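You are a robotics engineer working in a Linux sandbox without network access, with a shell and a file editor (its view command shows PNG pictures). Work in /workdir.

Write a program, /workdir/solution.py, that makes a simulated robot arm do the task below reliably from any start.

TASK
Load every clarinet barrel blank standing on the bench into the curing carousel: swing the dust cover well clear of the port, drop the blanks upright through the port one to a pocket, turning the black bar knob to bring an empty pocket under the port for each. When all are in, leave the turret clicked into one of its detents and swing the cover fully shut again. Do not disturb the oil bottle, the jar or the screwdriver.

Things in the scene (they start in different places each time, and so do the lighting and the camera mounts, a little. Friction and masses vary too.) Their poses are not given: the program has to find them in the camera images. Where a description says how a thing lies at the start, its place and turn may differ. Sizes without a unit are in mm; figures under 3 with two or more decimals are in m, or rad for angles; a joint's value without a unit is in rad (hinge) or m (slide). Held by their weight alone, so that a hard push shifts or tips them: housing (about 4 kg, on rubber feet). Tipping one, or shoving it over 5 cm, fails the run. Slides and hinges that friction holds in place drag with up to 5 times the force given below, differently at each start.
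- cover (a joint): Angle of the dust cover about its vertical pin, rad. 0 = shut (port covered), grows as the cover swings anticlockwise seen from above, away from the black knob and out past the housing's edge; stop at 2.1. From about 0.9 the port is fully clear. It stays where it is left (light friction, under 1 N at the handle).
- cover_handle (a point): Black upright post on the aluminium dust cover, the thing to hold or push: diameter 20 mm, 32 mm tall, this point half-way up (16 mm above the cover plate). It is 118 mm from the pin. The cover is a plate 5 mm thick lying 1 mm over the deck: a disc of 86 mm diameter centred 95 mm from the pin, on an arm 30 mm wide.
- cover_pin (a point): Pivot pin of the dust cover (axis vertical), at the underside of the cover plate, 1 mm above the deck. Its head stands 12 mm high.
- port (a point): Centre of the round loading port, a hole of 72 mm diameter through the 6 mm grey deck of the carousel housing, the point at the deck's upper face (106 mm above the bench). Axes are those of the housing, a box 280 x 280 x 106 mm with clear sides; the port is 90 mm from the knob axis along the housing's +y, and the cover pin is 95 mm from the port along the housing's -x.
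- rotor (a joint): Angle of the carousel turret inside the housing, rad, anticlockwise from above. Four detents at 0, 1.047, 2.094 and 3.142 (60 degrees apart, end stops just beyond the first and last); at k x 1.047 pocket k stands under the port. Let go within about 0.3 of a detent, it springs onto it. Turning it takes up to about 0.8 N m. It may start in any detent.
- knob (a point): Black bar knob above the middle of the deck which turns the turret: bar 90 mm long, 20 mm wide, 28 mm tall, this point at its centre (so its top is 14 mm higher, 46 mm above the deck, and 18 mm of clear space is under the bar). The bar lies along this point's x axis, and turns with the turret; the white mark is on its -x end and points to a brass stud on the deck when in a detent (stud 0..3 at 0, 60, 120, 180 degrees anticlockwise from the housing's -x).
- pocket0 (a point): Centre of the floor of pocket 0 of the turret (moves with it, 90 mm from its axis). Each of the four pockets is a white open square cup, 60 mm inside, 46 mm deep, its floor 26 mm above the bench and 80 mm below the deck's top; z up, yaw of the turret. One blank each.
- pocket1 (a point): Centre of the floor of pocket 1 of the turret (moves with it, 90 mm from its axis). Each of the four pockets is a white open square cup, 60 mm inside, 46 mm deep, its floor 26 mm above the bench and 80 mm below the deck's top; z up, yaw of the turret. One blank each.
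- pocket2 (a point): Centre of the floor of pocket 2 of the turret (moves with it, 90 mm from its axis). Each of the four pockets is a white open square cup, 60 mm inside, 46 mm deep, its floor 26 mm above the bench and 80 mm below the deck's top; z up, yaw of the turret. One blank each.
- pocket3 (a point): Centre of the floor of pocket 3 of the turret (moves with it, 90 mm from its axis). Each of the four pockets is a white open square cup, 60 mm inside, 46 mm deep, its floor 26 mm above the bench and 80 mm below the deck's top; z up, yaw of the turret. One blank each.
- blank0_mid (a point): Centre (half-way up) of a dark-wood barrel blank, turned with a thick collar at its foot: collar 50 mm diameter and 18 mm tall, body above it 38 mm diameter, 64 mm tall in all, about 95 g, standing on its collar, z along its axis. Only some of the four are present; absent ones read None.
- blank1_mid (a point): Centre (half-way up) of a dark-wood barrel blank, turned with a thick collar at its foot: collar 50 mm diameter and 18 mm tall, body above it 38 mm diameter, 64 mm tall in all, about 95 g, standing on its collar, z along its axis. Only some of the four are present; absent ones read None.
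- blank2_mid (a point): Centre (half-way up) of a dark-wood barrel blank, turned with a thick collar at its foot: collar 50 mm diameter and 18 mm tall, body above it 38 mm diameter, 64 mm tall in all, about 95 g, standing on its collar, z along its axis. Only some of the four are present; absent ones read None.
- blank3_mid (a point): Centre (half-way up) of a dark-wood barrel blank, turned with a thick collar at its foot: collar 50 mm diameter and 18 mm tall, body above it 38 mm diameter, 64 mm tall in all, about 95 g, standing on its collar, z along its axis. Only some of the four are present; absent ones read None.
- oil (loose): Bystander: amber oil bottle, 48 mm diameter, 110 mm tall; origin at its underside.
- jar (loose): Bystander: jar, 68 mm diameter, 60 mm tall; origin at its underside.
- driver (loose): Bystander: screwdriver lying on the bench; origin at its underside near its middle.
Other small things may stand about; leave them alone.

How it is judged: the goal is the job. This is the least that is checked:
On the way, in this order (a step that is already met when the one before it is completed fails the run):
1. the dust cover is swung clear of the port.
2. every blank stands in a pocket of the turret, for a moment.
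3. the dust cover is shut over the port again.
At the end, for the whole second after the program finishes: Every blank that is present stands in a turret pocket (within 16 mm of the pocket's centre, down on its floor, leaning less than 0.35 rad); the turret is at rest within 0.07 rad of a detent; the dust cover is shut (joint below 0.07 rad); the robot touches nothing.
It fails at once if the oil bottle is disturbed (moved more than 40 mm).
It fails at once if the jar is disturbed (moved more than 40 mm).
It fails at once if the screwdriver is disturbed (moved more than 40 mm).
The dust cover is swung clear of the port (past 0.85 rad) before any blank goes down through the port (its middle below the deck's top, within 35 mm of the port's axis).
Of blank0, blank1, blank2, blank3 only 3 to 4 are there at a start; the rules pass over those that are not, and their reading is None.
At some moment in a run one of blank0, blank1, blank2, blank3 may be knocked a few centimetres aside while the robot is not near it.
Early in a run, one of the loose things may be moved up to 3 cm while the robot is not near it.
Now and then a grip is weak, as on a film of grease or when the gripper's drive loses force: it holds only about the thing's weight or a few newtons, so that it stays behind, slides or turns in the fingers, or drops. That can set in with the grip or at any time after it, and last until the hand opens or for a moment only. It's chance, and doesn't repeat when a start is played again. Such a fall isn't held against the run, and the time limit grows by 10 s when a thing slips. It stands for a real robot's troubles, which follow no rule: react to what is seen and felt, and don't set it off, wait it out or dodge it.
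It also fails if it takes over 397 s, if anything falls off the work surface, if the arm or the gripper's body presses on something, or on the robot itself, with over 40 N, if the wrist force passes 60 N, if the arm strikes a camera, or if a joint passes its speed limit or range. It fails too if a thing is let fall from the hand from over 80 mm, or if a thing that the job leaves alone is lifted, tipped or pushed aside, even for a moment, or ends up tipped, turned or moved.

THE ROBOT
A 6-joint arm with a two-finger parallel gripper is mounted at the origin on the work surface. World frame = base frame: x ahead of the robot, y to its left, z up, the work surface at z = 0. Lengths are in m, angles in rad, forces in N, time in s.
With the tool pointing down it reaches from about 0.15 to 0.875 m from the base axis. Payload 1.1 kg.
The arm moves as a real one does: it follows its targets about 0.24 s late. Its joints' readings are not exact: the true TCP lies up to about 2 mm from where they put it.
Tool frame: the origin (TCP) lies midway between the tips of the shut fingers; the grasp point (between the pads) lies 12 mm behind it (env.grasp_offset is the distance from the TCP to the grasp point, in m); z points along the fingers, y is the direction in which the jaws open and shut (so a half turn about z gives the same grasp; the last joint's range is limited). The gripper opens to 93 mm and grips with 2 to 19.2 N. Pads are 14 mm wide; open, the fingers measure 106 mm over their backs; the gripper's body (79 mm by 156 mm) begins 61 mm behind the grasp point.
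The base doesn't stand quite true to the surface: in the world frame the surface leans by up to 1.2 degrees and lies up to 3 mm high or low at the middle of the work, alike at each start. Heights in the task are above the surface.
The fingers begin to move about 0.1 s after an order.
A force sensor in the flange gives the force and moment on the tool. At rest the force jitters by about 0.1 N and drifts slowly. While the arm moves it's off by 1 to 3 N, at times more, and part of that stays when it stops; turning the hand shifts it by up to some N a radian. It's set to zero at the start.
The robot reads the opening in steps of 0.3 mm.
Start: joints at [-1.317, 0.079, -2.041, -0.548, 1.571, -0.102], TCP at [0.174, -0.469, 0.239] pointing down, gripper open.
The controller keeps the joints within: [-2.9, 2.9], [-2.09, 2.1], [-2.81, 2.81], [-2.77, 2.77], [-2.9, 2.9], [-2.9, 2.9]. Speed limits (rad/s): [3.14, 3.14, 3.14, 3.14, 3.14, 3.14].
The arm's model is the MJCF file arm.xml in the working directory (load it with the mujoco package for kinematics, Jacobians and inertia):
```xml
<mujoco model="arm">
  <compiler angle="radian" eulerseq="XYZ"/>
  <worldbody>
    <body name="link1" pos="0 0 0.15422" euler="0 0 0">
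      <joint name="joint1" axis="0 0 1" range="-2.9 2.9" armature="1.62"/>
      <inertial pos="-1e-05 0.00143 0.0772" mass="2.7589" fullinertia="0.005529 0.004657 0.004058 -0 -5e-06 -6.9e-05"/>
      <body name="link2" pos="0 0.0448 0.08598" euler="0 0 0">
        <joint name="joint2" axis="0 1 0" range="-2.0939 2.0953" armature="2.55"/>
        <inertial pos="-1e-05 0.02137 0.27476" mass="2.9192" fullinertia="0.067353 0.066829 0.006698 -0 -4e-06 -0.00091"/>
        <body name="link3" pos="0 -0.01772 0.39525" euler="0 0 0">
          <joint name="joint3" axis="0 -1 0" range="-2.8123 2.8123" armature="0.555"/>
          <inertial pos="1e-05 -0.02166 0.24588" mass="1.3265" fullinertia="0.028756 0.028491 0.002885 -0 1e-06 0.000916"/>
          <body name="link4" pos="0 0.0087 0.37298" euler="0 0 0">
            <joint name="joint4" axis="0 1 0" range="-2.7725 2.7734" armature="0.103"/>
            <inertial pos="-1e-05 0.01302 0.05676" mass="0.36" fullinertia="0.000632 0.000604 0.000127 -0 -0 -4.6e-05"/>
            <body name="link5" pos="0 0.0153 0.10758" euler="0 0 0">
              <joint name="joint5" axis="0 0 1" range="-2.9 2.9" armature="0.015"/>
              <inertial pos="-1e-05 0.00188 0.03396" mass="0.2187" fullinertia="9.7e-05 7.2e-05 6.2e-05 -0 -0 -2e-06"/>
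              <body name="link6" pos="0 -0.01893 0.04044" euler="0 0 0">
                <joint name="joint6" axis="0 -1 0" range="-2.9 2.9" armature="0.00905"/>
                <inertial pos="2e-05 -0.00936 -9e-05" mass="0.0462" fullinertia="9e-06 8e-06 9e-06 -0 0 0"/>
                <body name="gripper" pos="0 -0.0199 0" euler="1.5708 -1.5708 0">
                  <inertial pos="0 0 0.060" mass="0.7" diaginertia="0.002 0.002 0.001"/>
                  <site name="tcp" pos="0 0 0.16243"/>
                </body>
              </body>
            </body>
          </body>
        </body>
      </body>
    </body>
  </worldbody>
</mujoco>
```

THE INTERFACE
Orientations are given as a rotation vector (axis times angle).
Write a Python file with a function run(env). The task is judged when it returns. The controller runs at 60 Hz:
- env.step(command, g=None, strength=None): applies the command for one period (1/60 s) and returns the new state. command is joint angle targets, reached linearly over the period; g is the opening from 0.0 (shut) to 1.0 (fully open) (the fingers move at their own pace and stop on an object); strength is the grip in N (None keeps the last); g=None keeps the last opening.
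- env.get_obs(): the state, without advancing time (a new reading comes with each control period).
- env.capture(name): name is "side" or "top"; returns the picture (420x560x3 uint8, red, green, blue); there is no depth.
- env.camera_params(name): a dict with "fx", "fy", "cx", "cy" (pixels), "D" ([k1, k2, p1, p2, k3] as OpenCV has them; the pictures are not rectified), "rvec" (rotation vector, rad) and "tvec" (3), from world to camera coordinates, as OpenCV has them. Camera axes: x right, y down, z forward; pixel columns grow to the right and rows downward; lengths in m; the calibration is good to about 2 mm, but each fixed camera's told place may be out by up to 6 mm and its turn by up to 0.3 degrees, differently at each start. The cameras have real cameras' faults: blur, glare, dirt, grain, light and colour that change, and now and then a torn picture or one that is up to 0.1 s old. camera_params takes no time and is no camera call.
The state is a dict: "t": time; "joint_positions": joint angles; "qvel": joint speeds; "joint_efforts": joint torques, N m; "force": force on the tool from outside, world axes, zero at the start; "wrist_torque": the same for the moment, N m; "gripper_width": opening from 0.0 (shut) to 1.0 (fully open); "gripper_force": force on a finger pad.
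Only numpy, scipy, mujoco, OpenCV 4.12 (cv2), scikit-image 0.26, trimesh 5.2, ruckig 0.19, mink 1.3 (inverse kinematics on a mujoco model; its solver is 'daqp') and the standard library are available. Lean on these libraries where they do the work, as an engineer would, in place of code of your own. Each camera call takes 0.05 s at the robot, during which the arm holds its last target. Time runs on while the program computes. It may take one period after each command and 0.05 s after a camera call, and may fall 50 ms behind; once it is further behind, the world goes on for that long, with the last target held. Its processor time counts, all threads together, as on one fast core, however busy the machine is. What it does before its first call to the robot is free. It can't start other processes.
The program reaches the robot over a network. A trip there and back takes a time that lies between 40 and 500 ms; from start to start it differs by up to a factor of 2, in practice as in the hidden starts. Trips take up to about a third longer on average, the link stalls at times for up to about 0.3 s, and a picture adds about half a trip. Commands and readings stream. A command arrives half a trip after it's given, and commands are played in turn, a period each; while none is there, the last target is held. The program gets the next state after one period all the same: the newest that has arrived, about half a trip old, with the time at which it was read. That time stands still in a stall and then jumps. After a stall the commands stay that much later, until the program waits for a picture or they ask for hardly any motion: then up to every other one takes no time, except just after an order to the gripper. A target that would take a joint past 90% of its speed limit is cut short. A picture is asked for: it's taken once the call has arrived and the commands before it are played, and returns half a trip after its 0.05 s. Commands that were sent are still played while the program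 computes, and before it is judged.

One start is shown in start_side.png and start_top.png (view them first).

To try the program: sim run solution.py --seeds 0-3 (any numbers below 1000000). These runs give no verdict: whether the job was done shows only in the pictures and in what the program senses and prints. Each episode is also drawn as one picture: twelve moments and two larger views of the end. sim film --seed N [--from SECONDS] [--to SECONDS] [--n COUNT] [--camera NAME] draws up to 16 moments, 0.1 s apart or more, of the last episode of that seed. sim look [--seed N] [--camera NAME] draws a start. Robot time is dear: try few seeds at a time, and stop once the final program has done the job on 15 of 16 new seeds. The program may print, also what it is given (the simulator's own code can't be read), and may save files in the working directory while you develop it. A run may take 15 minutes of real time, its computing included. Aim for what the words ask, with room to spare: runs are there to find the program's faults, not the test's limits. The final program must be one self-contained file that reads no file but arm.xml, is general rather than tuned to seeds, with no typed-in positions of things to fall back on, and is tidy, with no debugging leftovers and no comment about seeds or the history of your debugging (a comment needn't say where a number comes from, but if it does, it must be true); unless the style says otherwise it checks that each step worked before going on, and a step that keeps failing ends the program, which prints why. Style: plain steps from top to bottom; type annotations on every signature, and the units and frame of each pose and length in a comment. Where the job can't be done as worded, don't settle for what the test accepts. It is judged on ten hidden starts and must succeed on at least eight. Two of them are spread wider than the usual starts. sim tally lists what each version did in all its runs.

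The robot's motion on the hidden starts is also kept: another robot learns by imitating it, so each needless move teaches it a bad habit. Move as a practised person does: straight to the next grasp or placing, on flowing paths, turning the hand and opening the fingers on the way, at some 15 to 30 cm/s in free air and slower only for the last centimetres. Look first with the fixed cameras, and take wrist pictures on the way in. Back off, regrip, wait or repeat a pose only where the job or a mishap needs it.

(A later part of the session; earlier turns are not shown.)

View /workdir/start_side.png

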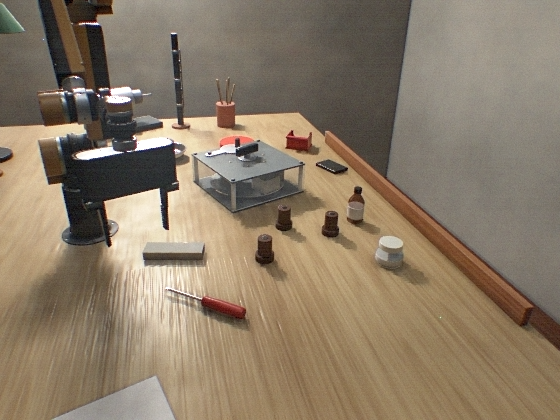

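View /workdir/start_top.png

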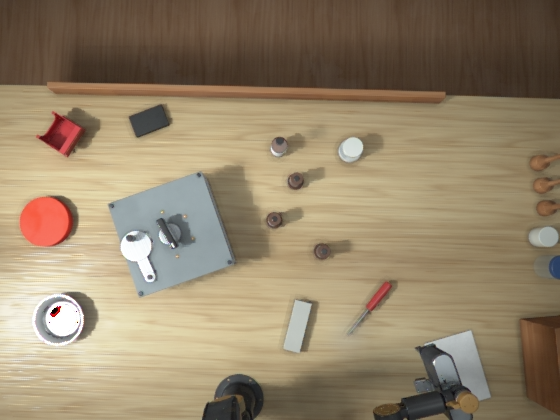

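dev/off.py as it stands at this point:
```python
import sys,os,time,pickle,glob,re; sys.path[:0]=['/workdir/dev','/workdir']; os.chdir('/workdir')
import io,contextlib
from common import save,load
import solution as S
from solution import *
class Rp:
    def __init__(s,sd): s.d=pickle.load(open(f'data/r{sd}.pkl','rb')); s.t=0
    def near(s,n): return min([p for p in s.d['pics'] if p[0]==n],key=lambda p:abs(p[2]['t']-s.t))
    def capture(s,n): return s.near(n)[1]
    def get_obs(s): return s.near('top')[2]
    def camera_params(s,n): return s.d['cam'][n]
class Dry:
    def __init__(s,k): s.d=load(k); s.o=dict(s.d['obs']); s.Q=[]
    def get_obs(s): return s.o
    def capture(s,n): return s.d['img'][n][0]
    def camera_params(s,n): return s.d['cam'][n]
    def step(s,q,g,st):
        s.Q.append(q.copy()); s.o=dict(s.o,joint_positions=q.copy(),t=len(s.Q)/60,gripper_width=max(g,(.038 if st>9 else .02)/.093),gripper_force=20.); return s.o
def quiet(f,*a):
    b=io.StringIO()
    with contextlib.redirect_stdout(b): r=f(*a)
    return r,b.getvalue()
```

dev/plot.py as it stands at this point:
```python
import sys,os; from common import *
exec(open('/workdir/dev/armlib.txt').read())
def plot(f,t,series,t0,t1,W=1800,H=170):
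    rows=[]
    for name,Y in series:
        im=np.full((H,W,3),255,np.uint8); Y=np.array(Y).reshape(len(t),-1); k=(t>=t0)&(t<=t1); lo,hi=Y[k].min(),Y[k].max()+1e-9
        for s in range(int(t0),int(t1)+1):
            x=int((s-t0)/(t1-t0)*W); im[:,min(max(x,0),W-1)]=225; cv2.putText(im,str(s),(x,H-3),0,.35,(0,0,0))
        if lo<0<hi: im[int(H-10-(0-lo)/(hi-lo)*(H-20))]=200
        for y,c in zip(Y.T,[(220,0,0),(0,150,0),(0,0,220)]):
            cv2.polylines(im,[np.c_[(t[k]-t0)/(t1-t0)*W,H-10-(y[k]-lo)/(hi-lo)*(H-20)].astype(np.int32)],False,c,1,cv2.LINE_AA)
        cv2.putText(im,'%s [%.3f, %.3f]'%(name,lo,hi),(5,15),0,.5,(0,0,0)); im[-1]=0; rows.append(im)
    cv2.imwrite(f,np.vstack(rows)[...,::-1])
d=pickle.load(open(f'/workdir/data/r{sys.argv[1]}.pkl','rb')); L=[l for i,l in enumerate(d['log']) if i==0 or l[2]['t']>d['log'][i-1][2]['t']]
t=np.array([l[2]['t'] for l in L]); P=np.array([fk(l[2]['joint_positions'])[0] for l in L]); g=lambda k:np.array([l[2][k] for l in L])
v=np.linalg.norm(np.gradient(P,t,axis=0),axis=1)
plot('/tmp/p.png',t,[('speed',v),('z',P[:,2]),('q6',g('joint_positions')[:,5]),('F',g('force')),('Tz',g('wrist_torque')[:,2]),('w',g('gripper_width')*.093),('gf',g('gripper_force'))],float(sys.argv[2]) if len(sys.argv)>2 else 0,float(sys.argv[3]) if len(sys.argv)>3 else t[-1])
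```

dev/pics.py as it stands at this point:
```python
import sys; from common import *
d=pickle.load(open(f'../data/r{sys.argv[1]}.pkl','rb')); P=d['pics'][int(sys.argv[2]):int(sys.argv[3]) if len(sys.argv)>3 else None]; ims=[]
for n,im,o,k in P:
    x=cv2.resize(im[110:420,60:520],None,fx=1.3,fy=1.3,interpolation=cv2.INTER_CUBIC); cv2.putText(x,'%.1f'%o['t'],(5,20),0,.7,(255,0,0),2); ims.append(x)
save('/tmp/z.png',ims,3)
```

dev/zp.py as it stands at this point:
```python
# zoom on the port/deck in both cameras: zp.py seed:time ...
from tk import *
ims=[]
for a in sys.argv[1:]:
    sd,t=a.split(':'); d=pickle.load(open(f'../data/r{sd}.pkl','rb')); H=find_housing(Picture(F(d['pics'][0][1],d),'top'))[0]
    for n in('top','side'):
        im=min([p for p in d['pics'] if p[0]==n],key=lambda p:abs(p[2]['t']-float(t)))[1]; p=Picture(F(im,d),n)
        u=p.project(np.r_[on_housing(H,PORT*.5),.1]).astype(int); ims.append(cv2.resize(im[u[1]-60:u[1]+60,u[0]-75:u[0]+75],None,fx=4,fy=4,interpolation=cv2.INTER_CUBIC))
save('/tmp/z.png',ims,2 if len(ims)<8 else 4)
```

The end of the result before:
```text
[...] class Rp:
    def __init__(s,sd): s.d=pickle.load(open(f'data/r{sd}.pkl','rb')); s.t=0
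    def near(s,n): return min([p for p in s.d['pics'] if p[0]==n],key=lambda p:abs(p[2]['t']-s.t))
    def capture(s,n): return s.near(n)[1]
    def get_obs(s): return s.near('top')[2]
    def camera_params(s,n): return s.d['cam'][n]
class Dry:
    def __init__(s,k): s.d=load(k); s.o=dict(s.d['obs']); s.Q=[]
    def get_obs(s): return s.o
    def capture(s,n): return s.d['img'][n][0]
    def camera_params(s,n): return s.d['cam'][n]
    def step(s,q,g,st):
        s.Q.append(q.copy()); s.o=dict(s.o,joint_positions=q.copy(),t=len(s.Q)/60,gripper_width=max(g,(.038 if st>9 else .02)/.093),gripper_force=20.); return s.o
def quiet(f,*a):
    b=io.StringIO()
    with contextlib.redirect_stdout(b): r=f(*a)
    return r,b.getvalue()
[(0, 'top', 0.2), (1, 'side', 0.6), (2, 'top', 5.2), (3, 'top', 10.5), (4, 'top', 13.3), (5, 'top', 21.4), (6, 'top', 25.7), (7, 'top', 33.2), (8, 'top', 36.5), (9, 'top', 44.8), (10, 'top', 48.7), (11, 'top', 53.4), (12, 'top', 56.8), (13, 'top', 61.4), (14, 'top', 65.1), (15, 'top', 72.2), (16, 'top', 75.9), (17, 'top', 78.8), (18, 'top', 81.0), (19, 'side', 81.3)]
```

```bash
cd /workdir && cat > dev/t_k.py <<'P'
from off import *
sd=int(sys.argv[1]); e=Rp(sd); top=Picture(e,'top'); H,_=find_housing(top); print(H)
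ims=[]
for n,im,o,k in e.d['pics']:
    if n!='top': continue
    e.t=o['t']; p=Picture(e,'top'); h,s=fit_housing(p,H); r,f=read_knob(p,H); print('%.1f'%e.t,np.round(h-H,4),'%.2f'%s,'knob %.3f %.2f'%(r,f))
    if f>.7:
        c=p.project(np.r_[H[:2],BAR_TOP]); x0,y0=int(c[0])-30,int(c[1])-30; Zm=7
        x=cv2.resize(im[y0:y0+60,x0:x0+60],None,fx=Zm,fy=Zm,interpolation=cv2.INTER_CUBIC); x=np.clip(x*1.7,0,255).astype(np.uint8)
        det=DETENTS[np.argmin(abs(DETENTS-r))]
        q=p.project(placed(np.array([[-.045,-.01,BAR_TOP],[.045,-.01,BAR_TOP],[.045,.01,BAR_TOP],[-.045,.01,BAR_TOP]]),H+[0,0,det])[0])
        cv2.polylines(x,[((q-[x0,y0]+.5)*Zm).astype(np.int32)],True,(0,255,0),1)
        cv2.putText(x,'%.1f %.3f'%(e.t,r),(5,20),0,.6,(255,0,0),2); ims.append(x)
save('/tmp/z.png',ims,4)
P
cd dev && python t_k.py 13; python plot.py 13 40 82
```

View /tmp/z.png

View /tmp/p.png

```text
[ 0.53951038  0.20188652 -0.26733287]
0.2 [0. 0. 0.] 1.43 knob 0.141 1.08
5.2 [-0.0002  0.      0.0025] 1.49 knob 0.215 1.00
10.5 [0.0008 0.0003 0.005 ] 1.17 knob 3.158 0.34
13.3 [0.     0.0005 0.0013] 1.46 knob 0.020 1.16
21.4 [0.0002 0.0003 0.0075] 1.15 knob 3.517 0.62
25.7 [-0.0005  0.0005  0.0037] 1.44 knob 1.050 1.37
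33.2 [0.0008 0.0003 0.005 ] 1.21 knob 2.356 0.67
36.5 [-0.0002  0.0005  0.    ] 1.45 knob 2.127 1.38
44.8 [0.     0.0008 0.    ] 1.12 knob 3.054 0.75
48.7 [0.     0.0008 0.0025] 1.46 knob 3.234 1.13
53.4 [0.0002 0.0005 0.0038] 1.14 knob 3.141 0.59
56.8 [-0.0005  0.0005  0.0012] 1.46 knob 3.247 1.11
61.4 [0.0002 0.0003 0.0013] 1.17 knob 3.172 0.63
65.1 [-0.0002  0.0008  0.0025] 1.46 knob 3.198 1.13
72.2 [-0.0002 -0.0015  0.0025] 1.28 knob 3.262 1.37
75.9 [ 0.0002 -0.0003  0.0037] 1.41 knob 3.209 1.04
78.8 [0.0002 0.0003 0.0013] 1.15 knob 3.131 0.57
81.0 [0.     0.0003 0.0025] 1.40 knob 3.205 1.04
```

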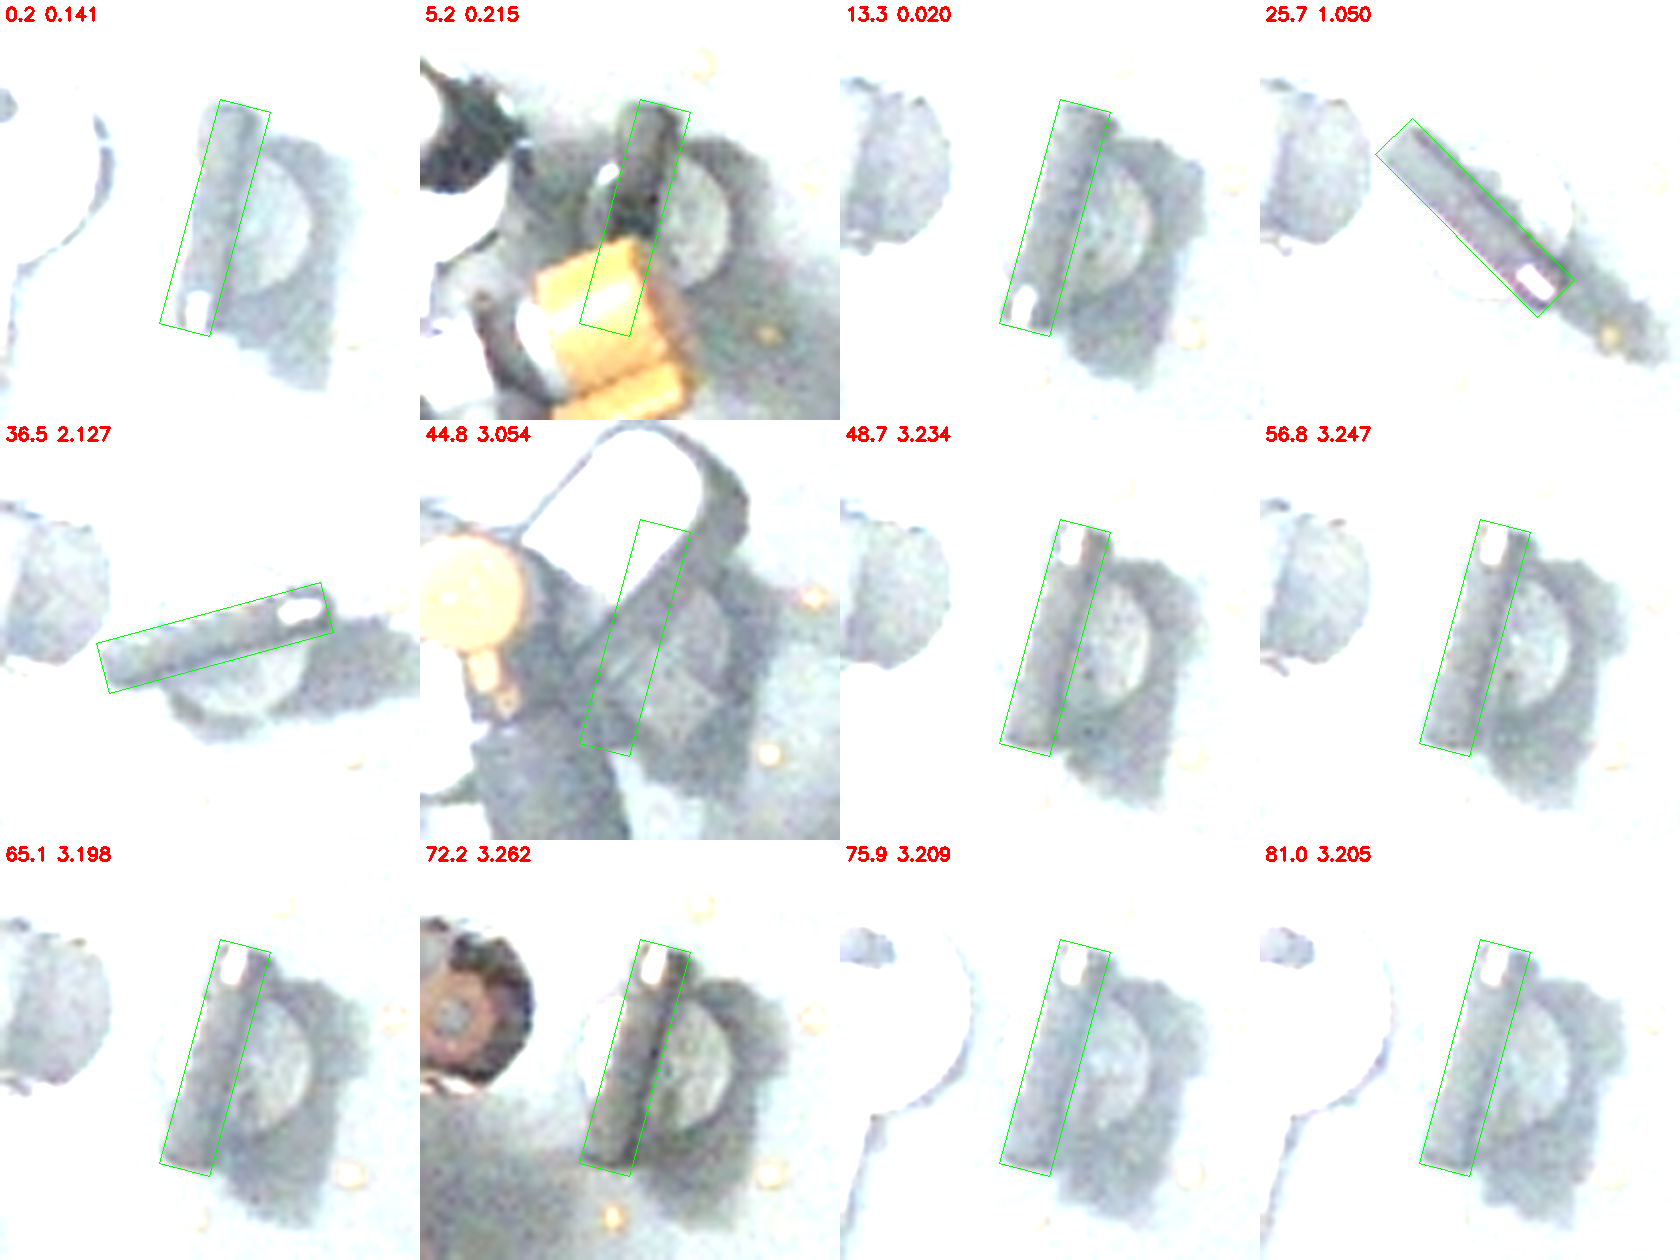

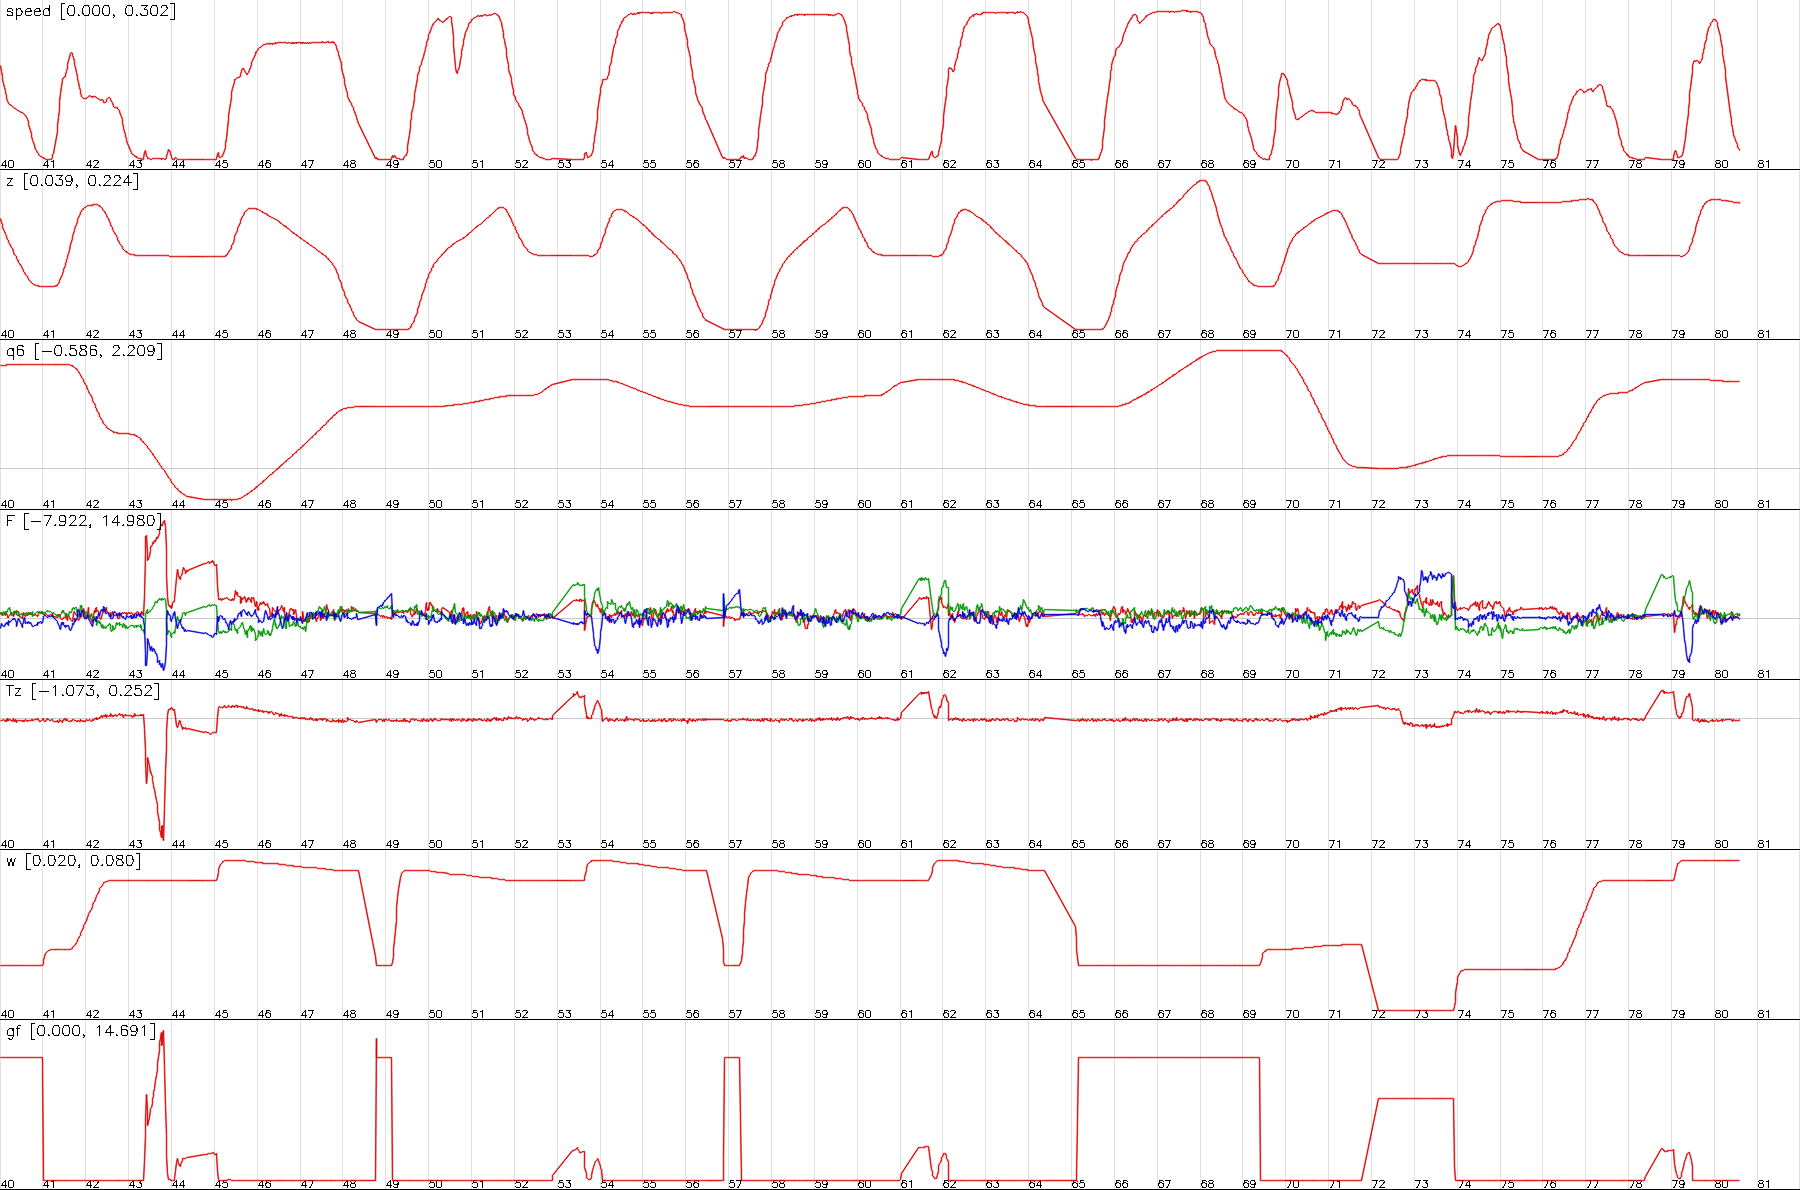

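```bash
cd /workdir && ls data | head -120 | tr '\n' ' '; cat dev/common.py; sed -n 303,328p solution.py; cat > dev/t_k2.py <<'P'
from off import *
for sd in range(2,14):
    if not os.path.exists(f'data/r{sd}.pkl'): continue
    e=Rp(sd); top=Picture(e,'top'); H,_=find_housing(top); a=Arm(e); out=[]
    for n,im,o,k in e.d['pics']:
        if n!='top': continue
        a.state=o; tcp,ax=a.measure()
        if np.linalg.norm(tcp[:2]-H[:2])<.012 and tcp[2]<.14:
            L=e.d['log']; ob=L[min(k,len(L)-1)][2]
            out.append('%.1f gf %.1f Tz %.2f'%(o['t'],o['gripper_force'],o['wrist_torque'][2]))
    print(sd,out)
P
cd dev; python t_k2.py
```

```text
GT.pkl ex1.pkl r10.pkl r11.pkl r12.pkl r13.pkl r2.pkl r3.pkl r4.pkl r5.pkl r6.pkl r7.pkl r8.pkl r9.pkl s0.pkl s1.pkl s10.pkl s11.pkl s12.pkl s13.pkl s14.pkl s15.pkl s16.pkl s17.pkl s18.pkl s19.pkl s2.pkl s20.pkl s21.pkl s22.pkl s23.pkl s24.pkl s25.pkl s26.pkl s27.pkl s28.pkl s29.pkl s3.pkl s30.pkl s31.pkl s32.pkl s33.pkl s34.pkl s35.pkl s36.pkl s37.pkl s38.pkl s39.pkl s4.pkl s40.pkl s41.pkl s42.pkl s43.pkl s44.pkl s45.pkl s46.pkl s47.pkl s48.pkl s49.pkl s5.pkl s50.pkl s51.pkl s52.pkl s53.pkl s54.pkl s55.pkl s56.pkl s57.pkl s58.pkl s59.pkl s6.pkl s60.pkl s61.pkl s62.pkl s63.pkl s64.pkl s65.pkl s66.pkl s67.pkl s68.pkl s69.pkl s7.pkl s70.pkl s71.pkl s72.pkl s73.pkl s74.pkl s75.pkl s76.pkl s77.pkl s78.pkl s79.pkl s8.pkl s9.pkl import pickle,cv2,numpy as np
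def load(s): return pickle.load(open(f'/workdir/data/s{s}.pkl','rb'))
def proj(c,P):
    P=np.asarray(P,float); R=cv2.Rodrigues(c['rvec'])[0]; X=P@R.T+c['tvec']; u=X[...,:2]/X[...,2:]
    u=u*(1+c['D'][0]*(u**2).sum(-1,keepdims=True)); return u*[c['fx'],c['fy']]+[c['cx'],c['cy']]
def ortho(img,c,x0,x1,y0,y1,z,res):
    X,Y=np.meshgrid(np.arange(x1,x0,-res),np.arange(y1,y0,-res),indexing='ij')
    uv=proj(c,np.stack([X,Y,X*0+z],-1)).astype(np.float32)
    return cv2.remap(img,uv[...,0],uv[...,1],cv2.INTER_CUBIC)
def save(f,ims,n):
    ims=list(ims)
    while len(ims)%n: ims.append(ims[0]*0)
    cv2.imwrite(f,np.vstack([np.hstack(ims[i:i+n]) for i in range(0,len(ims),n)])[...,::-1])
def housing_score(top: Picture, placements: Array) -> Array:
    """How well the deck's edges, its corner screws and the cover's pin fit placements, up to 2."""
    corners = (-SCREW_SPACING / 2, SCREW_SPACING / 2)
    heads = [*lattice(corners, corners, (DECK_TOP + 0.002,)), (*PIN, PIN_TOP)]
    on, around = (placed(np.vstack([ring(head, radius, 8) for head in heads]), placements)
                  for radius in (0.002, 0.008))
    sides = lattice((0,), (0,), np.arange(4) * np.pi / 2)
    borders = (placed(lattice(np.linspace(-0.11, 0.11, 12), (half,), (DECK_TOP,)), sides)
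               for half in (DECK_HALF - 0.003, DECK_HALF + 0.003))
    inner, outer = (placed(border.reshape(-1, 3), placements) for border in borders)
    return top.contrast(around, on) + top.boundary(inner, outer, 0.2)


def fit_housing(top: Picture, guess: Array) -> tuple[Array, float]:
    """The housing's seen placement near a guess, and its score."""
    return climb(partial(housing_score, top), guess, np.array([0.002, 0.002, 0.01]))


def find_housing(top: Picture) -> tuple[Array, float]:
    """The housing's seen placement and its score, from pairs of dark dots a deck's side apart."""
    dots = cv2.GaussianBlur(top.grey, (0, 0), 2.6) - cv2.GaussianBlur(top.grey, (0, 0), 1.2)
    spots = top.locate(peaks(dots, 5, 0.006), DECK_TOP)
    spots = spots[(np.linalg.norm(spots, axis=1) < 1.0) & (spots[:, X] > 0.1)][:400]
    spans = spots[:, None] - spots[None]
    first, second = np.nonzero(np.abs(np.linalg.norm(spans, axis=-1) - SCREW_SPACING) < 0.005)
    if len(first) == 0:
2 ['11.4 gf 2.2 Tz 0.16', '22.6 gf 2.3 Tz -0.14', '34.7 gf 2.3 Tz -0.21', '47.9 gf 2.2 Tz -0.18']
3 ['10.8 gf 0.5 Tz 0.06', '21.5 gf 0.2 Tz -0.02', '32.5 gf 0.0 Tz 0.00', '50.6 gf 0.3 Tz -0.01']
4 ['10.4 gf 1.1 Tz -0.05', '21.6 gf 0.0 Tz 0.00', '33.5 gf 0.0 Tz 0.03', '45.2 gf 0.6 Tz 0.05', '64.4 gf 0.6 Tz -0.05', '72.5 gf 0.7 Tz -0.06', '80.8 gf 0.5 Tz -0.04', '88.9 gf 0.4 Tz -0.03', '97.0 gf 0.3 Tz -0.04']
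5 ['10.9 gf 0.0 Tz 0.13', '24.0 gf 0.0 Tz 0.09', '36.3 gf 0.0 Tz -0.00']
6 ['10.8 gf 0.0 Tz -0.08', '22.9 gf 0.0 Tz -0.07', '35.4 gf 0.0 Tz -0.01']
7 ['10.7 gf 2.8 Tz -0.19']
8 ['11.4 gf 3.1 Tz 0.21']
9 ['10.1 gf 2.4 Tz 0.18']
10 ['10.7 gf 2.6 Tz -0.17', '29.4 gf 2.6 Tz -0.16', '43.3 gf 2.6 Tz 0.29', '62.7 gf 2.8 Tz 0.21']
11 ['10.8 gf 2.7 Tz 0.24']
12 ['11.1 gf 2.4 Tz -0.24', '21.5 gf 2.8 Tz 0.23', '32.8 gf 2.7 Tz 0.21', '44.0 gf 2.7 Tz 0.24']
13 ['10.5 gf 2.5 Tz 0.23', '21.4 gf 2.0 Tz -0.06', '33.2 gf 2.8 Tz -0.16', '44.8 gf 2.5 Tz -0.12', '53.4 gf 2.9 Tz 0.20', '61.4 gf 3.1 Tz 0.22', '78.8 gf 3.0 Tz 0.24']
```

```bash
cd /workdir/dev && cat > mk_k.py <<'P'
from off import *
out=[]
for sd in range(2,40):
    if not os.path.exists(f'data/r{sd}.pkl'): continue
    e=Rp(sd); top=Picture(e,'top'); H,_=find_housing(top); a=Arm(e); pushed=False; fresh=False
    for n,im,o,k in e.d['pics']:
        if n!='top': continue
        a.state=o; tcp,ax=a.measure(); e.t=o['t']
        if np.linalg.norm(tcp[:2]-H[:2])<.012 and tcp[2]<.14: pushed=fresh=True; continue
        if not fresh: continue
        p=Picture(e,'top')
        if p.hides(a.skeleton()[1],np.array([[*H[:2],BAR_TOP]]),.09)[0]: continue
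        r,f=read_knob(p,H); det=DETENTS[np.argmin(abs(DETENTS-r))]; out.append((sd,e.t,p,H,det,r)); fresh=False
pickle.dump(out,open('/tmp/knob.pkl','wb'))
ims=[]
for sd,t,p,H,det,r in out:
    c=p.project(np.r_[H[:2],DECK_TOP]); 
    g=lattice(np.linspace(.07,-.07,200),np.linspace(.14,-.07,300),(BAR_TOP,)); P=placed(g,H)[0].reshape(200,300,3)
    x=np.exp(p.at(p.colour,P))-12; x=np.clip(x/np.percentile(x,97)*230,0,255).astype(np.uint8)
    q=placed(np.array([[-.045,-.01,0],[.045,-.01,0],[.045,.01,0],[-.045,.01,0]]),np.array([0,0,det]))[0]
    cv2.polylines(x,[np.c_[(.14-q[:,1])/.21*299,(.07-q[:,0])/.14*199].round().astype(np.int32)],True,(0,255,0),1)
    cv2.putText(x,'%d %.1f %.3f'%(sd,t,r-det),(5,15),0,.5,(255,0,0),1); ims.append(x)
save('/tmp/z.png',ims,6); print(len(out),np.round([o[5]-o[4] for o in out],2))
P
python mk_k.py
```

View /tmp/z.png

```text
42 [-0.   -0.02  0.01 -0.04 -0.02 -0.01 -0.01 -0.   -0.03  0.01 -0.01 -0.01
 -0.04 -0.04 -0.04 -0.04 -0.04  0.06 -0.01  0.01  0.02 -0.01  0.03  0.
 -0.01 -0.03  0.01 -0.01 -0.   -0.   -0.03 -0.04  0.04 -0.01 -0.03  0.02
  0.    0.03  0.09  0.11  0.06  0.06]
```

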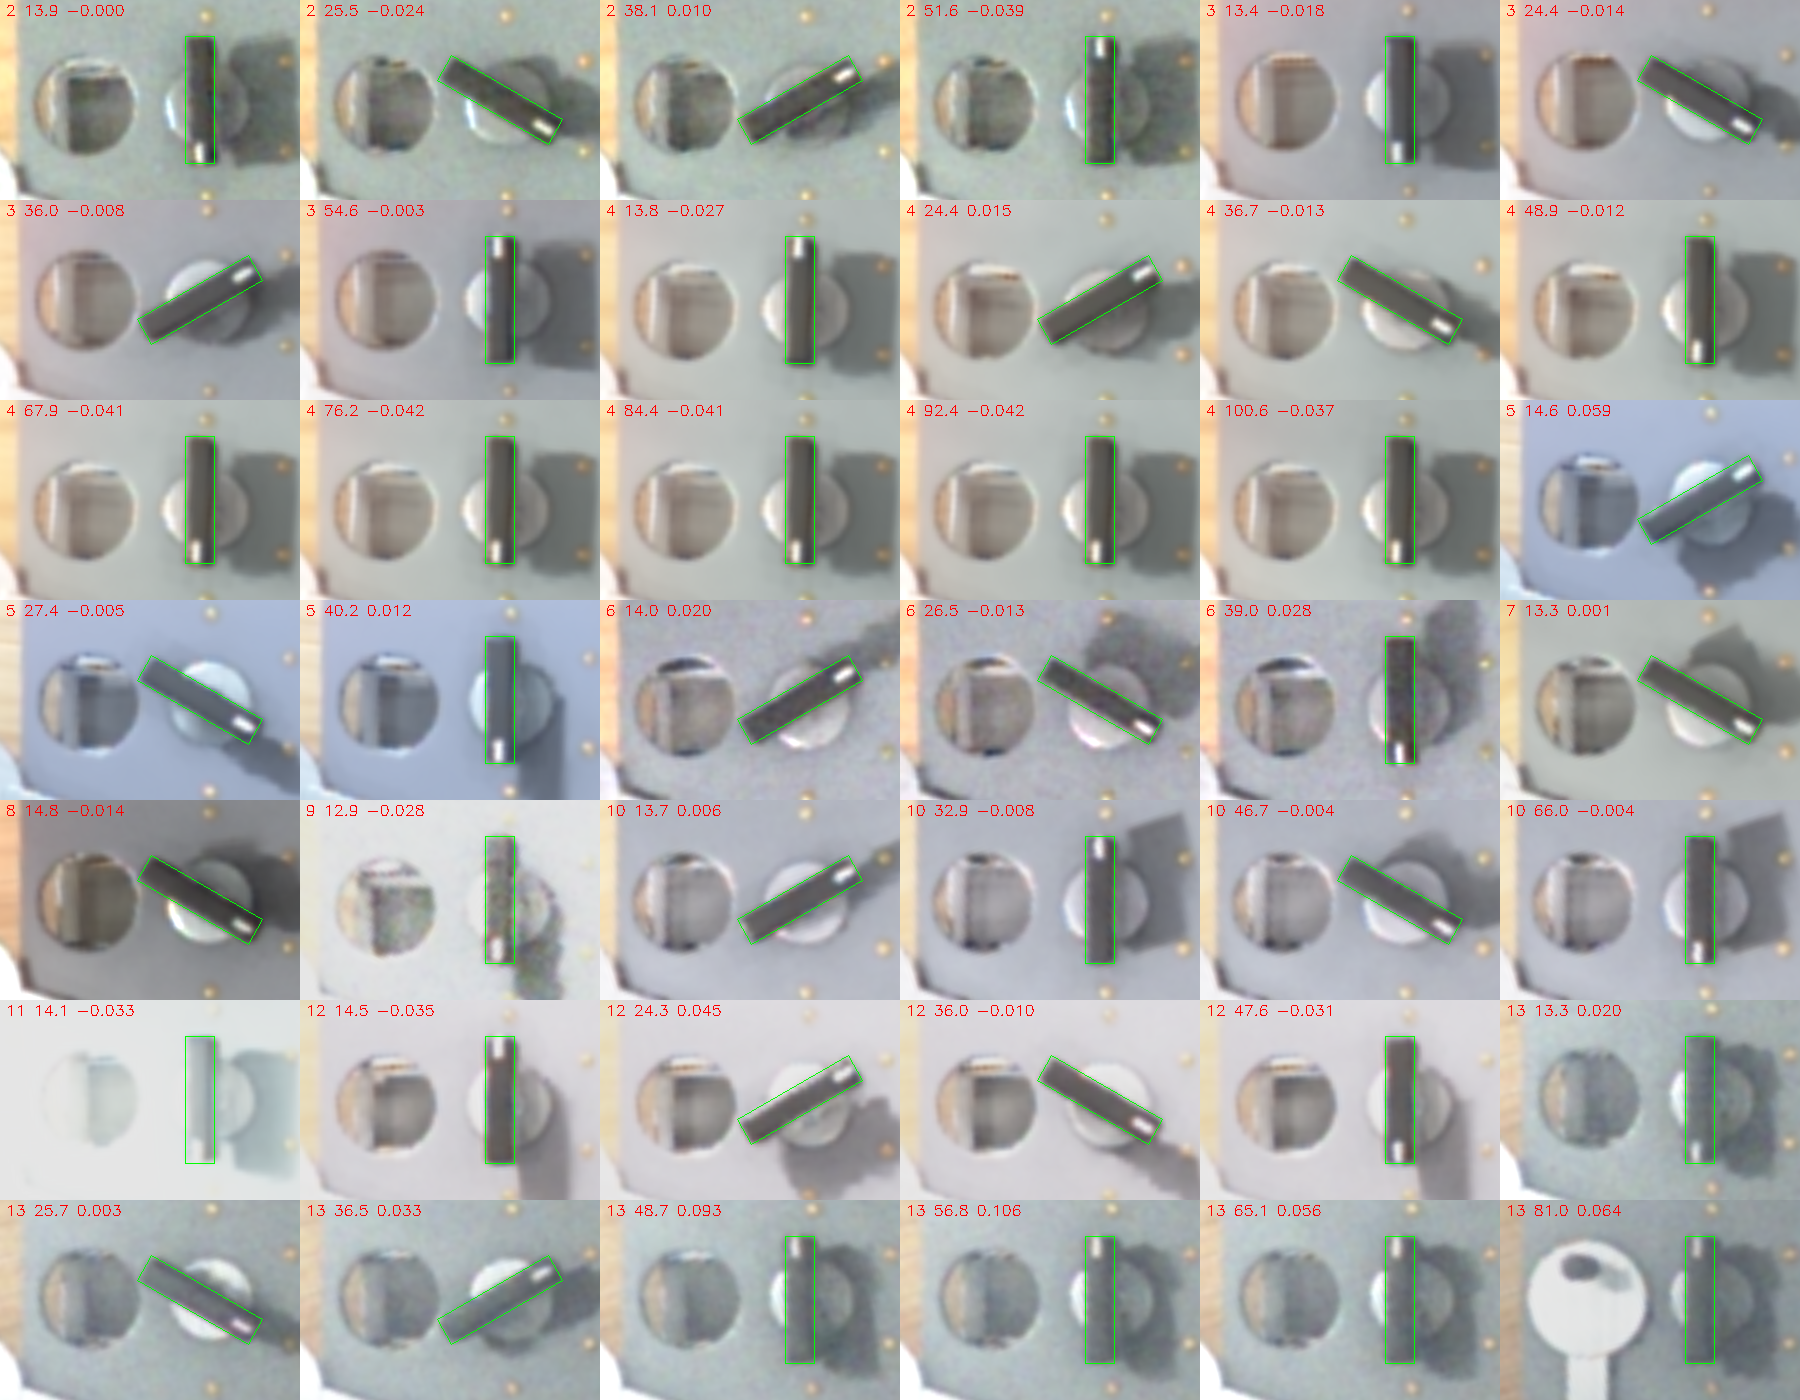

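```bash
cd /workdir/dev && cat > t_k3.py <<'P'
from off import *
K=pickle.load(open('/tmp/knob.pkl','rb'))
def far_edges(p,H,a0,soft,d=.002,ends=False):
    # long edges of the top face, with a free sideways shift
    al=np.linspace(-.042,.042,29)
    def sc(par):
        pl=np.c_[H[:2]+par[:,1:2]*heading(H[2]+a0+np.pi/2),H[2]+par[:,0]]
        eye=(p.eye[:2]-H[:2])@heading(H[2]+a0+np.pi/2)
        s=np.sign(eye); tot=0
        for side,z in((s,BAR_BOTTOM),(-s,BAR_TOP)):
            i,o=(placed(lattice(al,(side*(.01+m),),(z,)),pl) for m in(-d,d)); tot=tot+p.contrast(o,i,soft)
        return tot
    return climb(sc,np.array([a0,0]),np.array([.03,.001]))[0][0]
def mark(p,H,a0,z):
    A=a0+np.linspace(-.25,.25,51); pl=H+lattice((0,),(0,),A)
    m=p.at(p.grey,placed(lattice(np.linspace(-.038,-.029,4),(0,),(z,)),pl)).mean(1)
    s=p.at(p.grey,placed(lattice(np.linspace(-.038,-.029,4),(-.005,.005),(z,)),pl)).mean(1)
    return A[np.argmax(m-s)]
def rep(n,f):
    e=np.array([f(p,H,det+.04*(-1)**i)-det for i,(sd,t,p,H,det,r) in enumerate(K)]); print(n,'rms %.3f max %.3f'%(np.sqrt((e**2).mean()),abs(e).max()),np.round(e[-7:],2)); return e
e0=np.array([k[5]-k[4] for k in K]); print('now %.3f'%np.sqrt((e0**2).mean()))
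for soft in(.05,.15,.5,2):
  for d in(.0012,.0025): rep(f'edge {soft} {d}',lambda p,H,a:far_edges(p,H,a,soft,d))
for z in(.152,.156,.16): rep(f'mark {z}',lambda p,H,a:mark(p,H,a,z))
for z in(.152,.156):rep('mix',lambda p,H,a:(mark(p,H,a,z)+far_edges(p,H,a,.5,.0012))/2)
P
python t_k3.py
```

```text
now 0.035
edge 0.05 0.0012 rms 0.039 max 0.136 [ 0.04  0.01  0.03  0.08 -0.01  0.05  0.07]
edge 0.05 0.0025 rms 0.049 max 0.227 [ 0.01  0.02  0.03  0.23 -0.06  0.09  0.12]
edge 0.15 0.0012 rms 0.029 max 0.074 [0.02 0.01 0.03 0.07 0.07 0.04 0.03]
edge 0.15 0.0025 rms 0.038 max 0.104 [0.02 0.01 0.02 0.1  0.09 0.06 0.07]
edge 0.5 0.0012 rms 0.029 max 0.059 [ 0.    0.01 -0.    0.06  0.06  0.03  0.02]
edge 0.5 0.0025 rms 0.031 max 0.070 [0.   0.01 0.02 0.07 0.06 0.05 0.04]
edge 2 0.0012 rms 0.027 max 0.059 [0.   0.01 0.01 0.06 0.05 0.03 0.02]
edge 2 0.0025 rms 0.032 max 0.070 [-0.    0.01  0.    0.07  0.05  0.04  0.03]
mark 0.152 rms 0.039 max 0.080 [-0.07 -0.03  0.04  0.08  0.06  0.06  0.05]
mark 0.156 rms 0.026 max 0.060 [-0.04 -0.02  0.03  0.06  0.03  0.04  0.02]
mark 0.16 rms 0.024 max 0.050 [-0.02  0.    0.01  0.03  0.    0.01 -0.01]
mix rms 0.031 max 0.069 [-0.03 -0.01  0.02  0.07  0.06  0.04  0.04]
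mix rms 0.025 max 0.059 [-0.02 -0.01  0.01  0.06  0.04  0.03  0.02]
```

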